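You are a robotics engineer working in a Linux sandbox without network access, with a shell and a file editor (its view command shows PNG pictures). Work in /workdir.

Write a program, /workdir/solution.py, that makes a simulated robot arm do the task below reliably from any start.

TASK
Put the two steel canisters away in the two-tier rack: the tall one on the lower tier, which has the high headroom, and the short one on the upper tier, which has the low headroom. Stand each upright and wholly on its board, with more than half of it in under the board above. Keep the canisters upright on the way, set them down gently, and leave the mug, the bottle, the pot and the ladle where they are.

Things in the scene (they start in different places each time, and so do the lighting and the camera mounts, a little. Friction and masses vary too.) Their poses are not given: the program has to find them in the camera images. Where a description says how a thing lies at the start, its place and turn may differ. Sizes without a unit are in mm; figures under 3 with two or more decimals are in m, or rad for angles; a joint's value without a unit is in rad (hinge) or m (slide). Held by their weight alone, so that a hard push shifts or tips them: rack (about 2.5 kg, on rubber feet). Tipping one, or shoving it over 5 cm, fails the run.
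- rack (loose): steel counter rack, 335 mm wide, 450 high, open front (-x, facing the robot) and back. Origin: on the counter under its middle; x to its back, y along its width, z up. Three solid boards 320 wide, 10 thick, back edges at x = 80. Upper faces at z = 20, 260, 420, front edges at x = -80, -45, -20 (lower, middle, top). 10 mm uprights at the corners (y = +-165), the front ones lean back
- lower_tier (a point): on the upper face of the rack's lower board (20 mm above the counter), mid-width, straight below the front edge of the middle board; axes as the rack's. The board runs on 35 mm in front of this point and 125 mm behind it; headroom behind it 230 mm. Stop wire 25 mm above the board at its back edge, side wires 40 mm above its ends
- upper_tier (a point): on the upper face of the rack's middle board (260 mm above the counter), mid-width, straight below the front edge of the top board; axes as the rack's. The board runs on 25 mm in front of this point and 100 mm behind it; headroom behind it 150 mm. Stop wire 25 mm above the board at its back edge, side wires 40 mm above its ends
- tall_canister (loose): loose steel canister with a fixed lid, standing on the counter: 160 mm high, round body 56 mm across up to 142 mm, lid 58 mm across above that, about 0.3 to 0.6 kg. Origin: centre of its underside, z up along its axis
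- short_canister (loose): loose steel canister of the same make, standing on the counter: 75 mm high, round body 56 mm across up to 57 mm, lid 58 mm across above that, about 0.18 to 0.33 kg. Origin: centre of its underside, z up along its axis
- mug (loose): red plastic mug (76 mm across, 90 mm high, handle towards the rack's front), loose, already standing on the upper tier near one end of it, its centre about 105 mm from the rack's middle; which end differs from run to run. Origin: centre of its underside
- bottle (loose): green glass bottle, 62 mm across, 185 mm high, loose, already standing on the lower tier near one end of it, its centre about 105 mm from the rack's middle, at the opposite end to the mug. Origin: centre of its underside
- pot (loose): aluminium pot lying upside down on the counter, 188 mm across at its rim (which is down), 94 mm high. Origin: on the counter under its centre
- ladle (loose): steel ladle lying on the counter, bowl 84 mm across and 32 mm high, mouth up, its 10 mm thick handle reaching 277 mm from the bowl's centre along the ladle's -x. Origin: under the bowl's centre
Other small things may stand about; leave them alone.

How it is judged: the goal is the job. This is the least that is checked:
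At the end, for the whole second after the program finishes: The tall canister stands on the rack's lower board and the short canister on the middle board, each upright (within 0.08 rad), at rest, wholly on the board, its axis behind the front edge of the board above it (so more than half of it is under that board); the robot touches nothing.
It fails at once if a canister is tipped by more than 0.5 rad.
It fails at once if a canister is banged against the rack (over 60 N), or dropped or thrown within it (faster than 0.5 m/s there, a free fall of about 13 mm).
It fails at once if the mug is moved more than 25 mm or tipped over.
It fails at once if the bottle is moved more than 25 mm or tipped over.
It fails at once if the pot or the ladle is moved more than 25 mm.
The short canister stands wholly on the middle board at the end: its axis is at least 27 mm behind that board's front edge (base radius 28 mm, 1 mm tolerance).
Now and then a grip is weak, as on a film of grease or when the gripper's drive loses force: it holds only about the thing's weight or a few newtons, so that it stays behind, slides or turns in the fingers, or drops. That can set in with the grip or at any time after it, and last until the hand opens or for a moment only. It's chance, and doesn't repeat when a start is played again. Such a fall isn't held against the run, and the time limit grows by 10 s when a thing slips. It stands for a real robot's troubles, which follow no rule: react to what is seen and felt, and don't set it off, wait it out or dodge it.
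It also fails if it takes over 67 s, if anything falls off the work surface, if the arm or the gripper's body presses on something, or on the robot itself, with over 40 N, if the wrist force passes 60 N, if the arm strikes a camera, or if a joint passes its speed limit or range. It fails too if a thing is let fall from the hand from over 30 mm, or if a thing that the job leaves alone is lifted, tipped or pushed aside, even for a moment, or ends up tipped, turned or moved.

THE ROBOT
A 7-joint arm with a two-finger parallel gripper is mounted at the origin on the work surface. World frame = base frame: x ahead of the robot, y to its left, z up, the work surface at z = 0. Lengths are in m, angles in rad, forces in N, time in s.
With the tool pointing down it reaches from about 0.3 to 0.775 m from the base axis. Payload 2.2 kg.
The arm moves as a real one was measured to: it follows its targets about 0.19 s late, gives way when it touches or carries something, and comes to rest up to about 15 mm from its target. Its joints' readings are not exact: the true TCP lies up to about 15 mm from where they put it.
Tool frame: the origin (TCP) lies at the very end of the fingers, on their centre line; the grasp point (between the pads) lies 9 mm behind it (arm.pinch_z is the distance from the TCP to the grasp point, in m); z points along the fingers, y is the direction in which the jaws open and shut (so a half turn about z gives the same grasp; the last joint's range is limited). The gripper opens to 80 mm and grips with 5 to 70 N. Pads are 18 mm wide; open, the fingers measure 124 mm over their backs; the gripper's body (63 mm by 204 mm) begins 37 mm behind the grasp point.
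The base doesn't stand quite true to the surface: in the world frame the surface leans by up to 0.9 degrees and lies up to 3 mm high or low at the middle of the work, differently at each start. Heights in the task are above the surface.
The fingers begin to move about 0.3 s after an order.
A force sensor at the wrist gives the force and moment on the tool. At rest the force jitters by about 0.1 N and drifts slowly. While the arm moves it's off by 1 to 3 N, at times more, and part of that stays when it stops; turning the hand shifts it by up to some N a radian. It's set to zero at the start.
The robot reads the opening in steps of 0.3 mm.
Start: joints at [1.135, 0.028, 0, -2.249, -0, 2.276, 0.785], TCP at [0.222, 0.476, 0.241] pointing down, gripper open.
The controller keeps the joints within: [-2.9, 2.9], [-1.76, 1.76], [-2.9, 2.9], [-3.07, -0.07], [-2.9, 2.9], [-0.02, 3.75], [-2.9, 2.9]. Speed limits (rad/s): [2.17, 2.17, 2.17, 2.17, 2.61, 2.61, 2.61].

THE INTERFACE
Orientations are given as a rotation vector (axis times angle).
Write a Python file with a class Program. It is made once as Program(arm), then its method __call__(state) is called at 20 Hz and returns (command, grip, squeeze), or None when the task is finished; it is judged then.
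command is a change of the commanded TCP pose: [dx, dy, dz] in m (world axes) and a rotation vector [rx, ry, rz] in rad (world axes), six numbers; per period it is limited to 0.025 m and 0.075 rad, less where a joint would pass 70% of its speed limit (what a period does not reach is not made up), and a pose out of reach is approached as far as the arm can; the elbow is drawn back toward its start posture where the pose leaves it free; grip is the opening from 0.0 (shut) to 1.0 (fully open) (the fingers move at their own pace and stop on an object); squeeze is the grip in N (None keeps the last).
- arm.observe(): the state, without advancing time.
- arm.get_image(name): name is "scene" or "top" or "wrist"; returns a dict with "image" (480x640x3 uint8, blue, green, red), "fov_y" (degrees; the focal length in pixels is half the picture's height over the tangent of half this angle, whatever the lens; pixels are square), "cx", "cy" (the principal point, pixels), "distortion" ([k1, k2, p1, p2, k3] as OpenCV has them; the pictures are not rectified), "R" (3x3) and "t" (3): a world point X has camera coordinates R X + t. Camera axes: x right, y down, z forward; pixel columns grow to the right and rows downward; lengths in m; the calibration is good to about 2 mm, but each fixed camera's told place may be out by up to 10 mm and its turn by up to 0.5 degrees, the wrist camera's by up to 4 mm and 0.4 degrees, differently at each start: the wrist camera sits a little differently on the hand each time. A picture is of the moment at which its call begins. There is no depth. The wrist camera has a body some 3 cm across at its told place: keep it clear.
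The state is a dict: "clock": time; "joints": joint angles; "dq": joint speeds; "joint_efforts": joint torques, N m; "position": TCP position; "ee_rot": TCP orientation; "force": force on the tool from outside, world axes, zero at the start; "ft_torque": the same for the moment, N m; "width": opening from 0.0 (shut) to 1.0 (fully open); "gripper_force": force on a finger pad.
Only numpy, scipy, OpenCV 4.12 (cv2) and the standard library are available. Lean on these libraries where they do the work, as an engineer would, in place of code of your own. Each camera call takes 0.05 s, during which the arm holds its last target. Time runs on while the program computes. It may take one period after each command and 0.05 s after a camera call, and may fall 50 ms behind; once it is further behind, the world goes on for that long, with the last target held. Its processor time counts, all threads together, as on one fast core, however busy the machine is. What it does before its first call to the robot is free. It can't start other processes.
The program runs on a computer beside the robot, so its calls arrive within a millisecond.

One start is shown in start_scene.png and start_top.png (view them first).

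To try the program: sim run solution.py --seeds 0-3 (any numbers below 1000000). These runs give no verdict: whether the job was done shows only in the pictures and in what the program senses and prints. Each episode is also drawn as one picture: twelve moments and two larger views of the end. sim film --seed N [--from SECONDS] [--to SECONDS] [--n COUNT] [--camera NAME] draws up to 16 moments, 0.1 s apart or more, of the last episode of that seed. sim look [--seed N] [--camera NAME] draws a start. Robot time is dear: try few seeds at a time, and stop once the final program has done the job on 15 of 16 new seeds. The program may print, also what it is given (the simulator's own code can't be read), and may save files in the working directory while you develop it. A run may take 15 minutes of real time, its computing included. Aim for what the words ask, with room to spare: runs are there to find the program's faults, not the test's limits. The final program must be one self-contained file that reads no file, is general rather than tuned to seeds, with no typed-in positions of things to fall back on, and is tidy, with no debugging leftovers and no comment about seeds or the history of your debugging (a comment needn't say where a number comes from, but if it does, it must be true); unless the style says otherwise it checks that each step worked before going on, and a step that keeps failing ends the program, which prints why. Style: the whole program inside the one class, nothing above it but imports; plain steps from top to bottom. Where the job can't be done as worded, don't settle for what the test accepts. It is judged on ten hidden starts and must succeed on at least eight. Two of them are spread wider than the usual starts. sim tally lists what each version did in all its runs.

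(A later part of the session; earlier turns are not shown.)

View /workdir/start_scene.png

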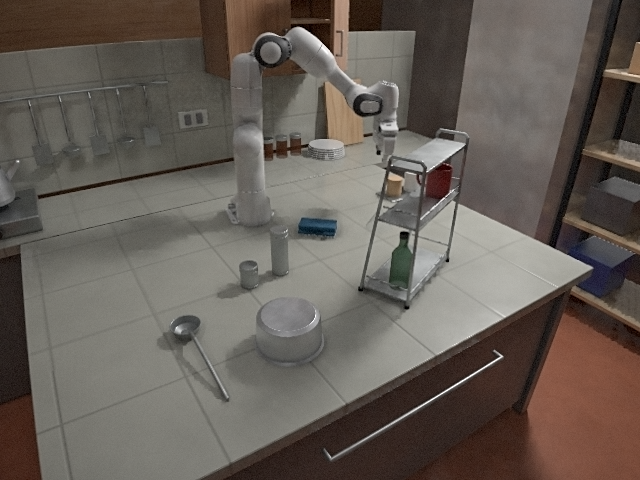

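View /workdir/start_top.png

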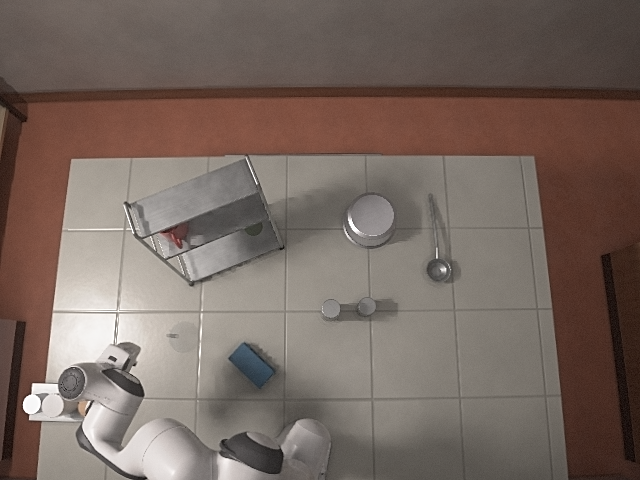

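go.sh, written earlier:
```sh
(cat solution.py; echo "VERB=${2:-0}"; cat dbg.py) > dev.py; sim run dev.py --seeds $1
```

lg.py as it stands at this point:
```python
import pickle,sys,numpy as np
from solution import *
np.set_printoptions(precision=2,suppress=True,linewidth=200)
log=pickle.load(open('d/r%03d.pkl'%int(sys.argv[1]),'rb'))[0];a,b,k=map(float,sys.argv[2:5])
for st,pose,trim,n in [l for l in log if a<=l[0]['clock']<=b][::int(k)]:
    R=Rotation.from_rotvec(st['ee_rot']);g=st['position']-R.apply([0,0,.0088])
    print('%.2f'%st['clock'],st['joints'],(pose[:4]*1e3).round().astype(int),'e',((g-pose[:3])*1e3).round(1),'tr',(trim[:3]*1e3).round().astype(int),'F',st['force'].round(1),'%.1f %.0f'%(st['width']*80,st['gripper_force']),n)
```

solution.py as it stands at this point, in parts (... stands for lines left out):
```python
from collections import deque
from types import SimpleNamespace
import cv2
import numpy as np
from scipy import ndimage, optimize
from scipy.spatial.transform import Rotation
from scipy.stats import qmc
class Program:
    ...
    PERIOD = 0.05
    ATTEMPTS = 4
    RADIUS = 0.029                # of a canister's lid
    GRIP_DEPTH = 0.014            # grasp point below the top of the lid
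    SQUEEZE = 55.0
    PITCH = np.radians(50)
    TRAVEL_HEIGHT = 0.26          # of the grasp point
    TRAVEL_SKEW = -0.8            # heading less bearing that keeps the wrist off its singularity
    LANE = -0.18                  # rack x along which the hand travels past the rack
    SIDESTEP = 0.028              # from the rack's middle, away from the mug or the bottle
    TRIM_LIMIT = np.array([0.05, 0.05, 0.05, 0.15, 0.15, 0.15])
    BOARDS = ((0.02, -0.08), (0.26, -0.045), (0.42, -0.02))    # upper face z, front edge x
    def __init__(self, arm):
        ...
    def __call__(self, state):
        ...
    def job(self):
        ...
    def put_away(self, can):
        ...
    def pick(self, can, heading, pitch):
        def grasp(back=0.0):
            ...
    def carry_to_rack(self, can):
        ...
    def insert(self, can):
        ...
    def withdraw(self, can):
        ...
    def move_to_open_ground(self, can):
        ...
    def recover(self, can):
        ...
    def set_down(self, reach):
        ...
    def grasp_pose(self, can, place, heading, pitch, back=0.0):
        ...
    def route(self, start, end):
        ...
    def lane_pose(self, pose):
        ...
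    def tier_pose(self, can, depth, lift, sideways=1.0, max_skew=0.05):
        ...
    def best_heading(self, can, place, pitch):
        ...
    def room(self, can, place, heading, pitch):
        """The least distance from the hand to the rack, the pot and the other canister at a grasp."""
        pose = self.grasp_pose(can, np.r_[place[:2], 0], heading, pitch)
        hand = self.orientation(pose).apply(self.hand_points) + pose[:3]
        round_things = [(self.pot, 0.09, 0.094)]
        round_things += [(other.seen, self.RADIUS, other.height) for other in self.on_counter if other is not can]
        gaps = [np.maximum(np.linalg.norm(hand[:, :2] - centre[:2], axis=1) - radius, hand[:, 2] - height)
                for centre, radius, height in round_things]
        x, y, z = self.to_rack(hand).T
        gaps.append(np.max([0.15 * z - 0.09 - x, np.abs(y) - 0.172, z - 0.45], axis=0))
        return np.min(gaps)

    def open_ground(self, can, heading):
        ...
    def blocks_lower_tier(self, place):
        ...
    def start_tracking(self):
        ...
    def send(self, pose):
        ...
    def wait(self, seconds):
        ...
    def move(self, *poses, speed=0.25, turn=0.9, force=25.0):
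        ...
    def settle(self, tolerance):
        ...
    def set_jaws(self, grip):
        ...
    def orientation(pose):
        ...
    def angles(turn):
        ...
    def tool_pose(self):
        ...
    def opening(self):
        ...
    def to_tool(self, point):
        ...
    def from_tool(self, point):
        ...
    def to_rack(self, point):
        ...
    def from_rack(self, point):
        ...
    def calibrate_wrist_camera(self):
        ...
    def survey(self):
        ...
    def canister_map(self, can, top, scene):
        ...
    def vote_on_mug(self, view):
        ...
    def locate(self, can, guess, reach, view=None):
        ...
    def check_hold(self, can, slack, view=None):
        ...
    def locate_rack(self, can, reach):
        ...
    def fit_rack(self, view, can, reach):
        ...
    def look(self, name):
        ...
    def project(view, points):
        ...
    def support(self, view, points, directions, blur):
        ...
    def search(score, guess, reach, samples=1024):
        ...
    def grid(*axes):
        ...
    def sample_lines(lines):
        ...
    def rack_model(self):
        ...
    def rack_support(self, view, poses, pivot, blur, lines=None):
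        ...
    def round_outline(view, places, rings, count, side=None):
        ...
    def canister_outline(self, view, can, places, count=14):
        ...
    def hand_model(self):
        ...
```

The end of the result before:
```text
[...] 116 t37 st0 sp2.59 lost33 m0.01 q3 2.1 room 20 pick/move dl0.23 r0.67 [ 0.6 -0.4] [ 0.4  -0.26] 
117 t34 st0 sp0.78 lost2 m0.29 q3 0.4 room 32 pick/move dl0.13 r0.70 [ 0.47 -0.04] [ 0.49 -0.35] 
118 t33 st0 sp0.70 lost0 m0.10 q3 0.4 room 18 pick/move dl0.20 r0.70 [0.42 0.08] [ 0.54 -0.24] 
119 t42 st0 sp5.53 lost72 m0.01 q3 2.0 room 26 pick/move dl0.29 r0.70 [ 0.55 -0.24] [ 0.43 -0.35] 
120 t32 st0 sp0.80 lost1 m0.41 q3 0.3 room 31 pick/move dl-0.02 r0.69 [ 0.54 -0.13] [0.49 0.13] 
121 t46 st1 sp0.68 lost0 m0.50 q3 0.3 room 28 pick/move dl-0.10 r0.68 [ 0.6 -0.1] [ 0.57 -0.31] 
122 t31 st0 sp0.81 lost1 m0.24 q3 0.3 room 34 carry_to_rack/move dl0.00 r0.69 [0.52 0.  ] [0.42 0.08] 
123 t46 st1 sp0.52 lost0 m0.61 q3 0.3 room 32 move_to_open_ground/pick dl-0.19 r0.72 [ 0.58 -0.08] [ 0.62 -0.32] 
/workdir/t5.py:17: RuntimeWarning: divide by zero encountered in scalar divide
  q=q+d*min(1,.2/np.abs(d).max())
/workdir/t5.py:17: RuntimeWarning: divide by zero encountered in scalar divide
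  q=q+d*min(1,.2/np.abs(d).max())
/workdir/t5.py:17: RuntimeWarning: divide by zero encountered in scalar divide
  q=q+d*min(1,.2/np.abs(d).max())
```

```bash
cd /workdir; cat > ed.py <<'E'
class Ed:
    def __enter__(s): s.s=open('solution.py').read(); return s
    def __call__(s,a,b):
        assert s.s.count(a)==1,(s.s.count(a),a)
        s.s=s.s.replace(a,b)
    def __exit__(s,e,*a):
        if e is None: open('solution.py','w').write(s.s)
E
python3 - <<'E'
from ed import Ed
with Ed() as rep:
  rep('''        pose = self.grasp_pose(can, np.r_[place[:2], 0], heading, pitch)
        hand = self.orientation(pose).apply(self.hand_points) + pose[:3]
''','''        pose = self.grasp_pose(can, np.r_[place[:2], 0], heading, pitch)
        sweep = np.vstack([self.hand_points - [0, 0, back] for back in (0, 0.04, 0.085)])
        hand = self.orientation(pose).apply(sweep) + pose[:3]
''')
E
bash go.sh 0 1
```

```text
seed 0: ran (39.66 s, 1.16 s of it while the program computed)
  peaks (forces smoothed over 0.04 s; joint_speed as a share of its limit): {'wrist_N': 6.21, 'joint_speed': 0.48}
  printed:
     0.0 job/calibrate_wrist_camera sc 0.53 d [ 0.9 -2.5  0.2] 0.04s
     0.1 survey/survey sc 0.30 d [ -3.6 -12.    0.    0.    0.    8.5] 0.08s
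    rack [0.676 0.128 0.   ] 0.11 tall [ 0.455 -0.125] short [ 0.44  -0.315] pot [ 0.678 -0.176] vote -0.29
     4.3 pick/locate sc 0.60 d [-0.  -7.5  6.2] 0.04s
     5.4 pick/locate sc 0.57 d [-1.5  0.5 -0.2] 0.05s
     7.0 check_hold/locate sc 0.52 d [-0.8  0.9  0.7] 0.04s
     7.7 check_hold/locate sc 0.52 d [-0.2 -0.1 -0. ] 0.04s
     11.2 check_hold/locate sc 0.52 d [ 0.4 -0.2 -0.4] 0.06s
     11.2 locate_rack/fit_rack sc 0.18 d [ -6.6  -7.7   8.9 -11.8  -1.9  13.8] 0.20s
     13.2 check_hold/locate sc 0.47 d [-0.3  0.8  0.4] 0.04s
     13.2 locate_rack/fit_rack sc 0.16 d [-1.  -0.4 -2.9 -5.  -9.2 -8.5] 0.07s
     17.6 withdraw/locate sc 0.53 d [-0.1  0.8 -0.6] 0.04s
     17.6 withdraw/fit_rack sc 0.18 d [ 0.3  0.2 -0.1  1.7  0.1  0.1] 0.06s
    17.6 s, tall canister: stands 15 mm behind the edge above, -0 mm off the board.
     21.9 pick/locate sc 0.59 d [  2.5 -13.2   4.2] 0.04s
     22.8 pick/locate sc 0.58 d [-1.6  1.6  0.5] 0.04s
     26.2 check_hold/locate sc 0.52 d [-0.2  1.5  0.5] 0.06s
     26.9 check_hold/locate sc 0.47 d [-0.1  0.1 -0. ] 0.04s
     31.4 check_hold/locate sc 0.50 d [ 0.5  0.4 -0.5] 0.04s
     31.4 locate_rack/fit_rack sc 0.31 d [ 4.2 -0.9  5.4  0.4  0.9 -3.7] 0.16s
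     33.1 check_hold/locate sc 0.53 d [ 0.2 -0.1 -0.3] 0.06s
     33.1 locate_rack/fit_rack sc 0.17 d [ 1.7  3.8 -1.1 -9.7  4.  -6.4] 0.10s
     38.2 withdraw/locate sc 0.56 d [ 1.2  1.6 -0.2] 0.07s
     38.2 withdraw/fit_rack sc 0.21 d [-0.9 -2.3  0.5  7.1 -0.8  1.6] 0.09s
    38.2 s, short canister: stands 19 mm behind the edge above, 0 mm off the board.
    Both canisters are put away.
    log r001 q5min -2.09 q6max 3.17 q4min -2.70 q7min -1.88 |q3| 0.60 vote -4.9
seed 0 drawn, picture: /workdir/pics/film_11_0.png
1 run
```

View /workdir/pics/film_11_0.png

```bash
cd /workdir; cat > ov.py <<'E'
import pickle,sys,numpy as np,cv2
from solution import *
log,shots,fits,shift=pickle.load(open('d/r%03d.pkl'%int(sys.argv[1]),'rb'))
class A:
    pinch_z=.0088
    def observe(s): return s.st
    def get_image(s,n): return s.d
a=A();p=Program(a);p.camera_shift=shift;out={}
for i,who,who2,g,r,x,sc,name in fits:
    n,a.d,a.st=shots[i]
    if n!='wrist' or i==0: continue
    v=p.look(n);im=out.setdefault(i,v.image.copy());can=getattr(p,name or 'tall')
    if who=='fit_rack':
        P=Rotation.from_rotvec(x[3:]).apply(p.rack_lines[0]-[can.depth,0,can.board])+x[:3];col=(255,0,255)
    elif len(x)==3: P=p.canister_outline(v,can,x[None])[0][0];col=(0,255,0)
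    else: continue
    for u in p.project(v,P): 
        if abs(u).max()<2000: cv2.circle(im,(int(u[0]+.5),int(u[1]+.5)),1,col,-1)
    cv2.putText(im,'%.1f %s %.2f'%(a.st['clock'],who2,sc),(5,20+20*(who=='fit_rack')),0,.6,(0,255,255),1)
o=list(out.values());o=o[int(sys.argv[2]):int(sys.argv[3])] if len(sys.argv)>2 else o
o+=[0*o[0]]*(-len(o)%4)
cv2.imwrite('a.png',cv2.resize(np.vstack([np.hstack(o[i:i+4]) for i in range(0,len(o),4)]),None,fx=.78,fy=.78,interpolation=cv2.INTER_AREA))
E
python3 ov.py 1; python3 lg.py 1 13 17.6 2;  python3 lg.py 1 22.5 27 3; python3 lg.py 1 33 37.6 2
```

View /workdir/a.png

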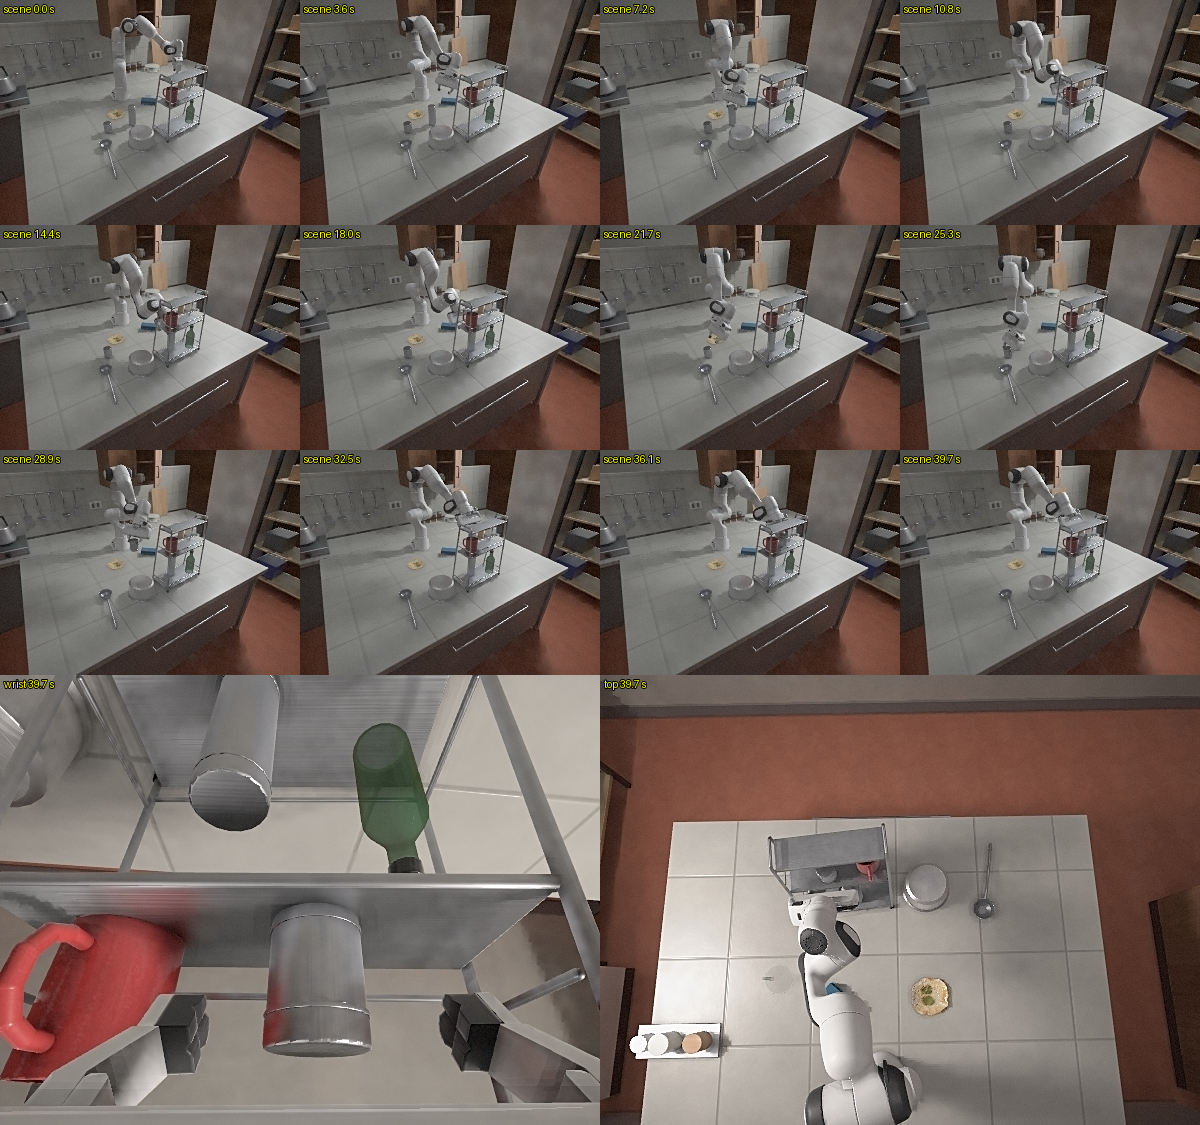

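```text
13.04 [-0.35  0.32  0.34 -2.14 -1.99  3.16 -0.56] [593  86 191 122] e [-2.8  1.   2.5] tr [9 0 8] F [-1.  -1.7 -5.1] 56.3 55 insert/settle
13.14 [-0.36  0.33  0.35 -2.14 -1.99  3.16 -0.56] [593  86 191 122] e [-1.8  0.1  0.7] tr [9 0 8] F [-1.  -1.9 -5.4] 56.3 55 insert/settle
13.35 [-0.38  0.34  0.38 -2.14 -1.98  3.14 -0.58] [595  86 190 121] e [-2.4 -0.5  0.1] tr [9 0 8] F [-1.2 -1.8 -5.3] 56.3 55 insert/move
13.45 [-0.38  0.34  0.38 -2.14 -1.98  3.14 -0.58] [600  87 187 119] e [-6.9 -0.8  3. ] tr [9 0 8] F [-1.8 -1.5 -5.2] 56.3 55 insert/move
13.55 [-0.39  0.34  0.39 -2.14 -1.98  3.13 -0.58] [605  87 183 116] e [-10.3  -1.3   5.8] tr [9 0 8] F [-1.8 -1.4 -5.3] 56.3 55 insert/move
13.65 [-0.39  0.35  0.4  -2.13 -1.98  3.12 -0.58] [610  88 181 114] e [-12.3  -1.7   7.3] tr [9 0 8] F [-1.7 -1.7 -5.6] 56.3 55 insert/move
13.75 [-0.4   0.37  0.41 -2.12 -1.98  3.1  -0.58] [616  88 180 114] e [-13.9  -1.8   5.8] tr [9 0 8] F [-1.4 -1.5 -5.3] 56.3 55 insert/move
13.85 [-0.4   0.38  0.41 -2.1  -1.98  3.09 -0.59] [622  89 179 114] e [-15.2  -1.9   3.2] tr [9 0 8] F [-1.7 -1.5 -5.4] 56.3 55 insert/move
13.95 [-0.4   0.4   0.41 -2.09 -1.96  3.09 -0.61] [628  90 179 114] e [-15.7  -2.1   1.5] tr [9 0 8] F [-2.2 -1.4 -5.5] 56.3 55 insert/move
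14.05 [-0.4   0.42  0.41 -2.07 -1.94  3.09 -0.64] [634  90 179 114] e [-15.7  -2.7   0.9] tr [9 0 8] F [-1.6 -1.1 -5.6] 56.3 55 insert/move
14.15 [-0.4   0.43  0.41 -2.06 -1.91  3.09 -0.67] [639  91 178 114] e [-14.6  -3.2   1. ] tr [9 0 8] F [-1.4 -1.  -5.6] 56.3 55 insert/move
14.25 [-0.4   0.45  0.41 -2.04 -1.88  3.09 -0.7 ] [640  91 178 114] e [-9.7 -3.1  1.1] tr [9 0 8] F [-1.1 -1.8 -5.4] 56.3 55 insert/move
14.35 [-0.39  0.46  0.41 -2.03 -1.86  3.09 -0.73] [640  91 178 114] e [-4.4 -2.3  1. ] tr [9 0 8] F [-0.7 -1.7 -5.4] 56.3 55 insert/settle/wait
14.45 [-0.39  0.47  0.41 -2.02 -1.85  3.09 -0.74] [640  91 178 114] e [-1.3 -1.4  0.2] tr [9 0 8] F [-0.9 -1.7 -5.6] 56.3 55 insert/settle/wait
14.55 [-0.39  0.47  0.41 -2.01 -1.84  3.09 -0.74] [640  91 178 114] e [ 0.  -0.9 -0.1] tr [9 0 8] F [-1.2 -1.6 -5.6] 56.3 55 insert/set_down
14.65 [-0.38  0.47  0.4  -2.01 -1.84  3.09 -0.74] [640  91 176 114] e [ 0.3 -0.8  0.8] tr [9 0 8] F [-1.3 -1.8 -5.7] 56.3 55 insert/set_down
14.75 [-0.38  0.47  0.4  -2.01 -1.84  3.09 -0.74] [640  91 175 114] e [ 0.4 -0.7  2. ] tr [9 0 8] F [-1.4 -1.8 -5.5] 56.3 55 insert/set_down
14.85 [-0.38  0.47  0.4  -2.01 -1.84  3.09 -0.74] [640  91 173 114] e [ 0.3 -0.7  2.8] tr [9 0 8] F [-1.3 -1.9 -5.5] 56.3 55 insert/set_down
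14.95 [-0.37  0.48  0.4  -2.01 -1.84  3.09 -0.74] [640  91 172 114] e [ 0.3 -0.7  3.1] tr [9 0 8] F [-1.3 -1.7 -5.6] 56.3 55 insert/set_down
15.05 [-0.37  0.48  0.39 -2.01 -1.84  3.09 -0.74] [640  91 170 114] e [ 0.2 -0.6  3.2] tr [9 0 8] F [-1.3 -1.9 -5.2] 56.3 55 insert/set_down
15.15 [-0.37  0.48  0.39 -2.01 -1.84  3.09 -0.74] [640  91 169 114] e [ 0.7 -0.5  4.1] tr [9 0 8] F [-2.  -1.5 -3.7] 56.3 55 insert/set_down
15.25 [-0.37  0.48  0.39 -2.   -1.85  3.09 -0.74] [640  91 167 114] e [ 1.2 -0.5  5.5] tr [9 0 8] F [-1.6 -1.4 -2.8] 56.3 55 insert/set_down
15.35 [-0.37  0.49  0.39 -2.   -1.85  3.09 -0.74] [640  91 166 114] e [ 1.6 -0.5  7. ] tr [9 0 8] F [-1.8 -1.8 -2.2] 56.3 55 insert/set_down
15.45 [-0.37  0.49  0.39 -2.   -1.86  3.09 -0.73] [640  91 168 114] e [ 1.8 -0.6  5. ] tr [9 0 8] F [-1.8 -1.4 -1.5] 56.3 55 insert/set_down/set_jaws/wait
15.55 [-0.37  0.49  0.39 -2.   -1.86  3.09 -0.73] [640  91 168 114] e [ 2.1 -0.7  5. ] tr [9 0 8] F [-1.9 -2.  -2.5] 56.3 55 insert/set_down/set_jaws/wait
15.65 [-0.37  0.49  0.39 -2.   -1.86  3.09 -0.73] [640  91 168 114] e [ 2.1 -0.7  5. ] tr [9 0 8] F [-1.8 -1.9 -2.4] 56.3 55 insert/set_down/set_jaws/wait
15.75 [-0.37  0.49  0.39 -2.   -1.86  3.09 -0.73] [640  91 168 114] e [ 2.1 -0.7  5. ] tr [9 0 8] F [-1.8 -1.9 -2.5] 56.3 55 insert/set_down/set_jaws/wait
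15.85 [-0.37  0.49  0.39 -2.   -1.86  3.09 -0.73] [640  91 168 114] e [ 2.9 -0.8  5.8] tr [9 0 8] F [-1.5 -1.6 -0.8] 62.6 0 insert/set_down/set_jaws/wait
15.95 [-0.37  0.49  0.39 -1.99 -1.86  3.09 -0.73] [640  91 168 114] e [ 4.3 -1.1  7.2] tr [9 0 8] F [-1.1 -1.3 -0.8] 71.9 0 insert/set_down/set_jaws/wait
16.05 [-0.37  0.49  0.39 -1.99 -1.86  3.09 -0.73] [638  91 168 114] e [ 6.9 -1.   7.3] tr [9 0 8] F [-1.3 -1.7 -0.8] 78.9 0 withdraw/move
16.15 [-0.37  0.49  0.39 -1.99 -1.87  3.09 -0.73] [629  90 171 114] e [16.5  0.   4.3] tr [9 0 8] F [-1.3 -1.6 -0.9] 80.0 0 withdraw/move
16.25 [-0.37  0.49  0.39 -1.99 -1.87  3.09 -0.72] [617  88 175 114] e [27.4  1.4  0.4] tr [9 0 8] F [-0.9 -1.9 -0.7] 80.0 0 withdraw/move
16.35 [-0.37  0.49  0.4  -1.99 -1.9   3.09 -0.7 ] [606  87 179 114] e [36.8  3.9 -4.1] tr [9 0 8] F [-0.8 -1.9 -0.8] 80.0 0 withdraw/move
16.45 [-0.38  0.48  0.41 -2.01 -1.93  3.09 -0.67] [595  86 182 114] e [42.5  6.4 -7.5] tr [9 0 8] F [-1.  -1.7 -1.3] 80.0 0 withdraw/move
16.55 [-0.4   0.46  0.43 -2.03 -1.96  3.09 -0.63] [583  85 186 114] e [45.5  7.7 -9. ] tr [9 0 8] F [-1.1 -1.2 -1.1] 80.0 0 withdraw/move
16.65 [-0.43  0.43  0.45 -2.06 -2.    3.09 -0.59] [572  83 190 114] e [47.   7.7 -9. ] tr [9 0 8] F [-1.  -1.6 -0.8] 80.0 0 withdraw/move
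16.75 [-0.45  0.4   0.47 -2.09 -2.03  3.09 -0.55] [566  83 192 114] e [42.5  6.7 -6.6] tr [9 0 8] F [-1.3 -1.4 -0.7] 80.0 0 withdraw/move
16.85 [-0.48  0.36  0.5  -2.13 -2.06  3.09 -0.52] [566  83 192 114] e [32.   5.  -2.4] tr [9 0 8] F [-1.3 -1.7 -0.3] 80.0 0 withdraw/settle/wait
16.95 [-0.5   0.33  0.52 -2.16 -2.08  3.09 -0.5 ] [566  83 192 114] e [23.3  3.5  1.2] tr [9 0 8] F [-1.7 -2.2 -0.8] 80.0 0 withdraw/settle/wait
17.05 [-0.52  0.32  0.53 -2.17 -2.08  3.09 -0.49] [566  83 192 114] e [18.3  2.5  3.6] tr [9 0 8] F [-1.3 -1.9 -0.3] 80.0 0 withdraw/settle/wait
17.15 [-0.53  0.31  0.54 -2.18 -2.08  3.09 -0.49] [566  83 192 114] e [16.   2.2  4.6] tr [4 0 6] F [-1.6 -1.6 -0.5] 80.0 0 withdraw/settle
17.25 [-0.54  0.31  0.55 -2.18 -2.08  3.09 -0.49] [566  83 192 114] e [14.6  2.2  4.4] tr [ 0 -1  5] F [-1.3 -1.6 -0.6] 80.0 0 withdraw/settle
17.35 [-0.55  0.31  0.56 -2.19 -2.08  3.09 -0.49] [566  83 192 114] e [12.   2.1  2.8] tr [-4 -2  4] F [-0.9 -1.8 -1.1] 80.0 0 withdraw/settle
17.45 [-0.56  0.31  0.57 -2.2  -2.09  3.09 -0.48] [566  83 192 114] e [8.2 1.6 0.7] tr [-7 -2  3] F [-1.4 -1.9 -1.1] 80.0 0 withdraw/settle
17.55 [-0.57  0.3   0.58 -2.21 -2.09  3.09 -0.48] [565  83 192 108] e [ 4.8  1.1 -1.4] tr [-8 -2  4] F [-1.2 -1.4 -1.6] 80.0 0 pick/move
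22.50 [-0.53  0.31 -0.01 -2.36 -1.61  2.62  0.01] [  440  -309    88 -1421] e [-1.7 12.7 17.5] tr [ 5  0 -3] F [-0.9 -0.6 -0.3] 80.0 0 pick/settle/wait
22.65 [-0.53  0.35 -0.03 -2.33 -1.64  2.63  0.03] [  440  -309    88 -1421] e [-0.3  3.9  5.8] tr [ 5  0 -3] F [-1.2 -0.9 -1.1] 80.0 0 pick/settle/wait
22.85 [-0.53  0.37 -0.03 -2.31 -1.64  2.64  0.03] [  440  -312    85 -1421] e [1.5 3.8 1.8] tr [ 5  0 -3] F [-0.5  0.  -1. ] 80.0 0 pick/move
23.00 [-0.53  0.38 -0.03 -2.31 -1.65  2.64  0.04] [  440  -319    76 -1421] e [ 1.7 10.3 11.1] tr [ 5  0 -3] F [-0.9 -0.1 -0.3] 80.0 0 pick/move
23.15 [-0.53  0.39 -0.04 -2.3  -1.67  2.65  0.05] [  441  -326    67 -1421] e [ 1.  12.7 16.6] tr [ 5  0 -3] F [-0.8  0.2 -0.6] 80.0 0 pick/move
23.30 [-0.53  0.41 -0.05 -2.28 -1.69  2.65  0.07] [  441  -327    66 -1421] e [ 0.6  7.1 10.1] tr [ 5  0 -3] F [-0.8 -0.3 -0.4] 80.0 0 pick/settle/wait
23.45 [-0.53  0.44 -0.06 -2.26 -1.7   2.66  0.08] [  441  -327    66 -1421] e [0.9 2.7 2.4] tr [ 5  0 -3] F [-1.1 -0.5 -0.9] 80.0 0 pick/settle/wait
23.60 [-0.53  0.45 -0.06 -2.25 -1.7   2.66  0.08] [  441  -327    66 -1421] e [ 2.   1.5 -0.6] tr [ 5 -1 -3] F [-0.5 -0.3 -0.9] 80.0 0 pick/settle
23.75 [-0.53  0.45 -0.06 -2.25 -1.7   2.66  0.08] [  441  -327    66 -1421] e [ 2.6  1.2 -0.6] tr [ 4 -1 -3] F [-1.1 -0.3 -0.8] 80.0 0 pick/settle
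23.90 [-0.53  0.45 -0.06 -2.25 -1.71  2.67  0.08] [  441  -327    66 -1421] e [ 2.1  0.4 -0.6] tr [ 3 -1 -3] F [-0.7 -0.3 -0.8] 80.0 0 pick/settle
24.05 [-0.53  0.45 -0.07 -2.25 -1.71  2.67  0.08] [  441  -327    66 -1421] e [ 1.4 -0.5 -0.6] tr [ 2 -1 -2] F [-0.7 -0.2 -1.2] 80.0 0 pick/settle
24.20 [-0.53  0.45 -0.07 -2.25 -1.71  2.67  0.08] [  441  -327    66 -1421] e [ 0.9 -1.1 -0.6] tr [ 2 -1 -2] F [-0.6 -0.4 -0.8] 80.0 0 pick/settle
24.35 [-0.53  0.45 -0.07 -2.25 -1.71  2.67  0.08] [  441  -327    66 -1421] e [ 0.8 -1.3 -0.6] tr [ 1  0 -2] F [-0.5 -0.4 -1. ] 80.0 0 pick/settle
24.50 [-0.53  0.45 -0.07 -2.25 -1.71  2.67  0.08] [  441  -327    66 -1421] e [ 0.8 -1.3 -0.6] tr [ 1  0 -2] F [-0.6 -0.6 -0.9] 80.0 0 pick/settle
24.65 [-0.53  0.45 -0.07 -2.25 -1.71  2.67  0.08] [  441  -327    66 -1421] e [ 0.9 -1.1 -0.6] tr [ 1  1 -1] F [-0.9 -0.4 -0.7] 80.0 0 pick/settle
24.80 [-0.53  0.45 -0.07 -2.25 -1.71  2.67  0.08] [  441  -327    66 -1421] e [ 1.1 -0.9 -0.6] tr [ 0  1 -1] F [-0.7  0.  -0.8] 80.0 0 pick/settle
24.95 [-0.53  0.45 -0.07 -2.25 -1.71  2.67  0.08] [  441  -327    66 -1421] e [ 1.3 -0.6 -0.5] tr [-1  1 -1] F [-0.7 -0.4 -0.9] 80.0 0 pick/settle
25.10 [-0.52  0.45 -0.07 -2.25 -1.71  2.67  0.08] [  441  -327    66 -1421] e [ 1.4 -0.6 -0.5] tr [-1  2 -1] F [-0.9 -0.5 -0.8] 80.0 0 pick/settle
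25.25 [-0.52  0.45 -0.07 -2.25 -1.71  2.67  0.08] [  441  -327    66 -1421] e [ 1.3 -0.7 -0.5] tr [-2  2  0] F [-0.7 -0.6 -0.9] 80.0 0 pick/settle
25.40 [-0.52  0.45 -0.08 -2.25 -1.71  2.67  0.08] [  441  -327    66 -1421] e [ 1.1 -0.7 -0.6] tr [-2  2  0] F [-0.7 -0.5 -0.9] 80.0 0 pick/settle
25.55 [-0.52  0.45 -0.08 -2.25 -1.71  2.67  0.08] [  441  -327    66 -1421] e [ 0.7 -0.6 -0.8] tr [-3  3  0] F [-0.8 -0.7 -0.8] 80.0 0 pick/set_jaws/wait
25.70 [-0.52  0.45 -0.08 -2.25 -1.71  2.67  0.08] [  441  -327    66 -1421] e [ 0.3 -0.4 -1.1] tr [-3  3  0] F [-0.9 -0.5 -0.5] 80.0 0 pick/set_jaws/wait
25.85 [-0.52  0.45 -0.08 -2.25 -1.71  2.67  0.08] [  441  -327    66 -1421] e [ 0.2 -0.3 -1.1] tr [-3  3  0] F [-0.8 -0.4 -0.6] 80.0 0 pick/set_jaws/wait
26.00 [-0.52  0.45 -0.08 -2.25 -1.71  2.67  0.08] [  441  -327    66 -1421] e [ 0.2 -0.3 -1.1] tr [-3  3  0] F [-0.7 -0.3 -0.7] 69.1 0 pick/set_jaws/wait
26.15 [-0.52  0.45 -0.08 -2.25 -1.71  2.67  0.08] [  441  -327    66 -1421] e [ 0.2 -0.3 -1.1] tr [-3  3  0] F [-0.8 -0.2  0.7] 56.3 55 pick/set_jaws/wait
26.35 [-0.52  0.45 -0.08 -2.25 -1.71  2.67  0.08] [  441  -327    71 -1421] e [ 0.2 -0.3 -6.1] tr [-3  3  0] F [-0.4 -0.7 -0.6] 56.3 55 pick/move
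26.50 [-0.52  0.45 -0.08 -2.25 -1.71  2.67  0.08] [  441  -327    86 -1421] e [  0.2  -0.3 -21. ] tr [-3  3  0] F [-0.9 -0.5 -2.6] 56.3 55 pick/move
26.65 [-0.52  0.45 -0.08 -2.25 -1.7   2.68  0.07] [  441  -327    91 -1421] e [  0.5  -0.2 -23.6] tr [-3  3  0] F [-0.9 -0.2 -4.2] 56.3 55 pick/move
26.80 [-0.52  0.42 -0.08 -2.26 -1.68  2.68  0.05] [  441  -327    91 -1421] e [  1.6  -0.9 -14.9] tr [-3  3  0] F [-0.9 -0.7 -3.2] 56.3 55 pick/wait
26.95 [-0.52  0.41 -0.08 -2.27 -1.68  2.68  0.04] [  441  -327    93 -1421] e [  1.4  -0.9 -10.9] tr [-3  3  0] F [-0.9 -0.4 -3.3] 56.3 55 carry_to_rack/move
33.02 [ 0.15  0.01  0.04 -2.28 -0.43  2.98 -1.88] [614 146 347 110] e [-2.5 -0.6 -0.3] tr [4 4 9] F [-1.2 -1.6 -3.6] 56.3 55 insert/settle
33.12 [ 0.15  0.02  0.04 -2.27 -0.42  2.98 -1.88] [615 146 346 110] e [-2.5 -0.7  0. ] tr [5 4 9] F [-1.  -1.3 -3.3] 56.3 55 insert/move
33.37 [ 0.15  0.02  0.04 -2.27 -0.42  2.98 -1.88] [620 147 344 109] e [-6.1 -1.9  3.1] tr [5 4 9] F [-1.1 -1.7 -3.3] 56.3 55 insert/move
33.47 [ 0.16  0.02  0.04 -2.27 -0.42  2.98 -1.88] [625 149 342 107] e [-11.   -3.3   5.3] tr [5 4 9] F [-1.6 -1.7 -3.1] 56.3 55 insert/move
33.57 [ 0.16  0.02  0.04 -2.26 -0.42  2.98 -1.88] [630 151 340 106] e [-14.5  -3.9   7.1] tr [5 4 9] F [-1.4 -1.8 -3.3] 56.3 55 insert/move
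33.67 [ 0.16  0.04  0.04 -2.25 -0.42  2.98 -1.88] [636 152 338 104] e [-16.3  -3.6   7.8] tr [5 4 9] F [-1.2 -1.9 -3. ] 56.3 55 insert/move
33.77 [ 0.16  0.05  0.04 -2.23 -0.42  2.98 -1.88] [641 153 337 104] e [-17.4  -2.5   6.7] tr [5 4 9] F [-0.8 -1.7 -3.5] 56.3 55 insert/move
33.87 [ 0.17  0.07  0.03 -2.22 -0.43  2.98 -1.88] [647 154 337 104] e [-17.9  -1.3   4.9] tr [5 4 9] F [-1.2 -1.7 -3.2] 56.3 55 insert/move
33.97 [ 0.17  0.09  0.03 -2.2  -0.43  2.98 -1.88] [653 154 337 104] e [-18.   -0.6   3.6] tr [5 4 9] F [-1.6 -1.7 -3.5] 56.3 55 insert/move
34.07 [ 0.18  0.11  0.03 -2.18 -0.43  2.98 -1.88] [659 155 336 104] e [-17.8  -0.3   3.1] tr [5 4 9] F [-1.3 -1.6 -3.8] 56.3 55 insert/move
34.17 [ 0.18  0.13  0.02 -2.16 -0.43  2.98 -1.88] [665 155 336 104] e [-16.9  -0.2   3.1] tr [5 4 9] F [-1.5 -1.8 -3.7] 56.3 55 insert/move
34.27 [ 0.18  0.14  0.02 -2.14 -0.43  2.98 -1.88] [666 156 336 104] e [-12.4   0.2   3.1] tr [5 4 9] F [-1.  -1.8 -3.5] 56.3 55 insert/move
34.37 [ 0.18  0.16  0.02 -2.12 -0.43  2.98 -1.88] [666 156 336 104] e [-6.7  0.8  2.7] tr [5 4 9] F [-0.7 -2.  -3.1] 56.3 55 insert/settle/wait
34.47 [ 0.19  0.17  0.01 -2.1  -0.43  2.98 -1.88] [666 156 336 104] e [-2.8  1.3  2.1] tr [5 4 9] F [-0.7 -1.7 -3.7] 56.3 55 insert/settle/wait
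34.57 [ 0.19  0.18  0.01 -2.1  -0.43  2.98 -1.88] [666 156 336 104] e [-0.9  1.6  1.4] tr [5 4 8] F [-1.3 -1.6 -3.2] 56.3 55 insert/settle
34.67 [ 0.2   0.18  0.   -2.1  -0.42  2.98 -1.88] [666 156 336 104] e [-0.2  1.9  1.2] tr [5 4 8] F [-1.  -1.4 -3.1] 56.3 55 insert/settle
34.77 [ 0.2   0.18 -0.   -2.09 -0.42  2.98 -1.88] [666 156 336 104] e [-0.   2.   1.3] tr [5 3 8] F [-1.2 -1.3 -3.3] 56.3 55 insert/settle
34.87 [ 0.21  0.18 -0.01 -2.09 -0.42  2.98 -1.88] [666 156 336 104] e [0.1 1.7 1.2] tr [5 3 7] F [-1.3 -1.3 -3.3] 56.3 55 insert/settle
34.97 [ 0.22  0.18 -0.01 -2.09 -0.42  2.97 -1.88] [666 156 336 104] e [0.1 1.  0.9] tr [5 2 7] F [-1.1 -1.7 -3.6] 56.3 55 insert/settle
35.07 [ 0.22  0.18 -0.02 -2.09 -0.42  2.96 -1.88] [666 156 334 104] e [0.1 0.4 2.1] tr [5 2 7] F [-1.1 -1.6 -3.6] 56.3 55 insert/set_down
35.17 [ 0.23  0.18 -0.03 -2.09 -0.42  2.95 -1.88] [666 156 333 104] e [0.2 0.1 3.5] tr [5 2 7] F [-1.2 -1.4 -3.6] 56.3 55 insert/set_down
35.27 [ 0.23  0.18 -0.03 -2.09 -0.42  2.95 -1.88] [666 156 331 104] e [0.2 0.1 4.4] tr [5 2 7] F [-1.2 -1.7 -3.3] 56.3 55 insert/set_down
35.37 [ 0.24  0.18 -0.04 -2.09 -0.42  2.95 -1.88] [666 156 330 104] e [ 0.2 -0.1  4.6] tr [5 2 7] F [-1.  -1.5 -3.2] 56.3 55 insert/set_down
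35.47 [ 0.24  0.18 -0.04 -2.09 -0.42  2.95 -1.88] [666 156 328 104] e [ 0.3 -0.2  4.4] tr [5 2 7] F [-1.6 -2.1 -3.4] 56.3 55 insert/set_down
35.57 [ 0.25  0.19 -0.05 -2.09 -0.42  2.95 -1.88] [666 156 327 104] e [ 0.3 -0.3  4.2] tr [5 2 7] F [-1.2 -1.9 -3.4] 56.3 55 insert/set_down
35.67 [ 0.25  0.19 -0.05 -2.09 -0.42  2.95 -1.88] [666 156 325 104] e [ 0.5 -0.4  5.4] tr [5 2 7] F [-1.3 -1.7 -1.3] 56.3 55 insert/set_down
35.77 [ 0.25  0.19 -0.06 -2.09 -0.42  2.95 -1.88] [666 156 324 104] e [ 0.5 -0.3  6.9] tr [5 2 7] F [-1.5 -1.8 -1.5] 56.3 55 insert/set_down
35.87 [ 0.26  0.19 -0.06 -2.09 -0.42  2.95 -1.88] [666 156 322 104] e [ 0.5 -0.3  8.4] tr [5 2 7] F [-1.5 -1.5 -0.9] 56.3 55 insert/set_down
35.97 [ 0.26  0.19 -0.06 -2.09 -0.42  2.95 -1.88] [666 156 321 104] e [ 0.5 -0.3  9.9] tr [5 2 7] F [-1.6 -1.7 -0.3] 56.3 55 insert/set_down
36.07 [ 0.27  0.19 -0.07 -2.09 -0.42  2.95 -1.88] [666 156 323 104] e [ 0.5 -0.2  7.8] tr [5 2 7] F [-1.5 -1.4  0.3] 56.3 55 insert/set_down/set_jaws/wait
36.17 [ 0.27  0.19 -0.07 -2.09 -0.42  2.95 -1.88] [666 156 323 104] e [ 0.5 -0.2  7.9] tr [5 2 7] F [-1.6 -1.7 -0. ] 56.3 55 insert/set_down/set_jaws/wait
36.27 [ 0.28  0.19 -0.08 -2.09 -0.42  2.95 -1.88] [666 156 323 104] e [ 0.5 -0.1  7.9] tr [5 2 7] F [-1.7 -1.6 -0.1] 56.3 55 insert/set_down/set_jaws/wait
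36.37 [ 0.28  0.19 -0.08 -2.09 -0.42  2.95 -1.88] [666 156 323 104] e [ 0.5 -0.2  7.9] tr [5 2 7] F [-1.7 -1.6 -0.3] 56.3 55 insert/set_down/set_jaws/wait
36.47 [ 0.28  0.19 -0.08 -2.09 -0.42  2.95 -1.88] [666 156 323 104] e [ 0.6 -0.5  7.7] tr [5 2 7] F [-1.2 -1.7 -0.7] 62.4 0 insert/set_down/set_jaws/wait
36.57 [ 0.28  0.19 -0.09 -2.09 -0.42  2.95 -1.88] [666 156 323 104] e [ 0.7 -0.9  7.4] tr [5 2 7] F [-1.3 -1.6 -0.6] 71.9 0 insert/set_down/set_jaws/wait
36.67 [ 0.29  0.19 -0.09 -2.09 -0.42  2.95 -1.88] [664 155 324 104] e [ 2.6 -0.8  6.5] tr [5 2 7] F [-1.3 -1.6 -0.8] 78.7 0 withdraw/move
36.77 [ 0.29  0.19 -0.09 -2.09 -0.42  2.95 -1.88] [655 154 327 104] e [12.1  0.3  3.4] tr [5 2 7] F [-1.4 -1.8 -0.7] 80.0 0 withdraw/move
36.87 [ 0.29  0.19 -0.09 -2.09 -0.42  2.95 -1.88] [643 153 330 104] e [23.4  1.7 -0.3] tr [5 2 7] F [-1.4 -1.8 -0.6] 80.0 0 withdraw/move
36.97 [ 0.3   0.19 -0.1  -2.09 -0.42  2.95 -1.88] [632 152 334 104] e [34.   3.5 -3.7] tr [5 2 7] F [-0.7 -1.5 -0.9] 80.0 0 withdraw/move
37.07 [ 0.31  0.18 -0.11 -2.1  -0.42  2.95 -1.88] [621 151 338 104] e [41.2  5.2 -6. ] tr [5 2 7] F [-0.4 -1.8 -1. ] 80.0 0 withdraw/move
37.17 [ 0.32  0.15 -0.11 -2.13 -0.42  2.95 -1.88] [609 150 342 104] e [44.9  6.5 -6.6] tr [5 2 7] F [-0.9 -1.7 -1.1] 80.0 0 withdraw/move
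37.27 [ 0.32  0.12 -0.11 -2.16 -0.43  2.95 -1.87] [598 148 345 104] e [46.2  7.3 -5.9] tr [5 2 7] F [-0.7 -1.8 -0.5] 80.0 0 withdraw/move
37.37 [ 0.32  0.08 -0.11 -2.19 -0.45  2.95 -1.86] [592 148 347 104] e [41.4  7.  -3.2] tr [5 2 7] F [-0.8 -1.2 -0. ] 80.0 0 withdraw/move
37.47 [ 0.32  0.04 -0.11 -2.23 -0.46  2.95 -1.85] [592 148 348 104] e [30.5  5.5  1.2] tr [5 2 7] F [-1.6 -1.5 -1.1] 80.0 0 withdraw/settle/wait
37.57 [ 0.32  0.01 -0.11 -2.26 -0.47  2.95 -1.84] [592 148 348 104] e [21.2  3.8  4.7] tr [5 2 7] F [-1.7 -2.  -1. ] 80.0 0 withdraw/settle/wait
```

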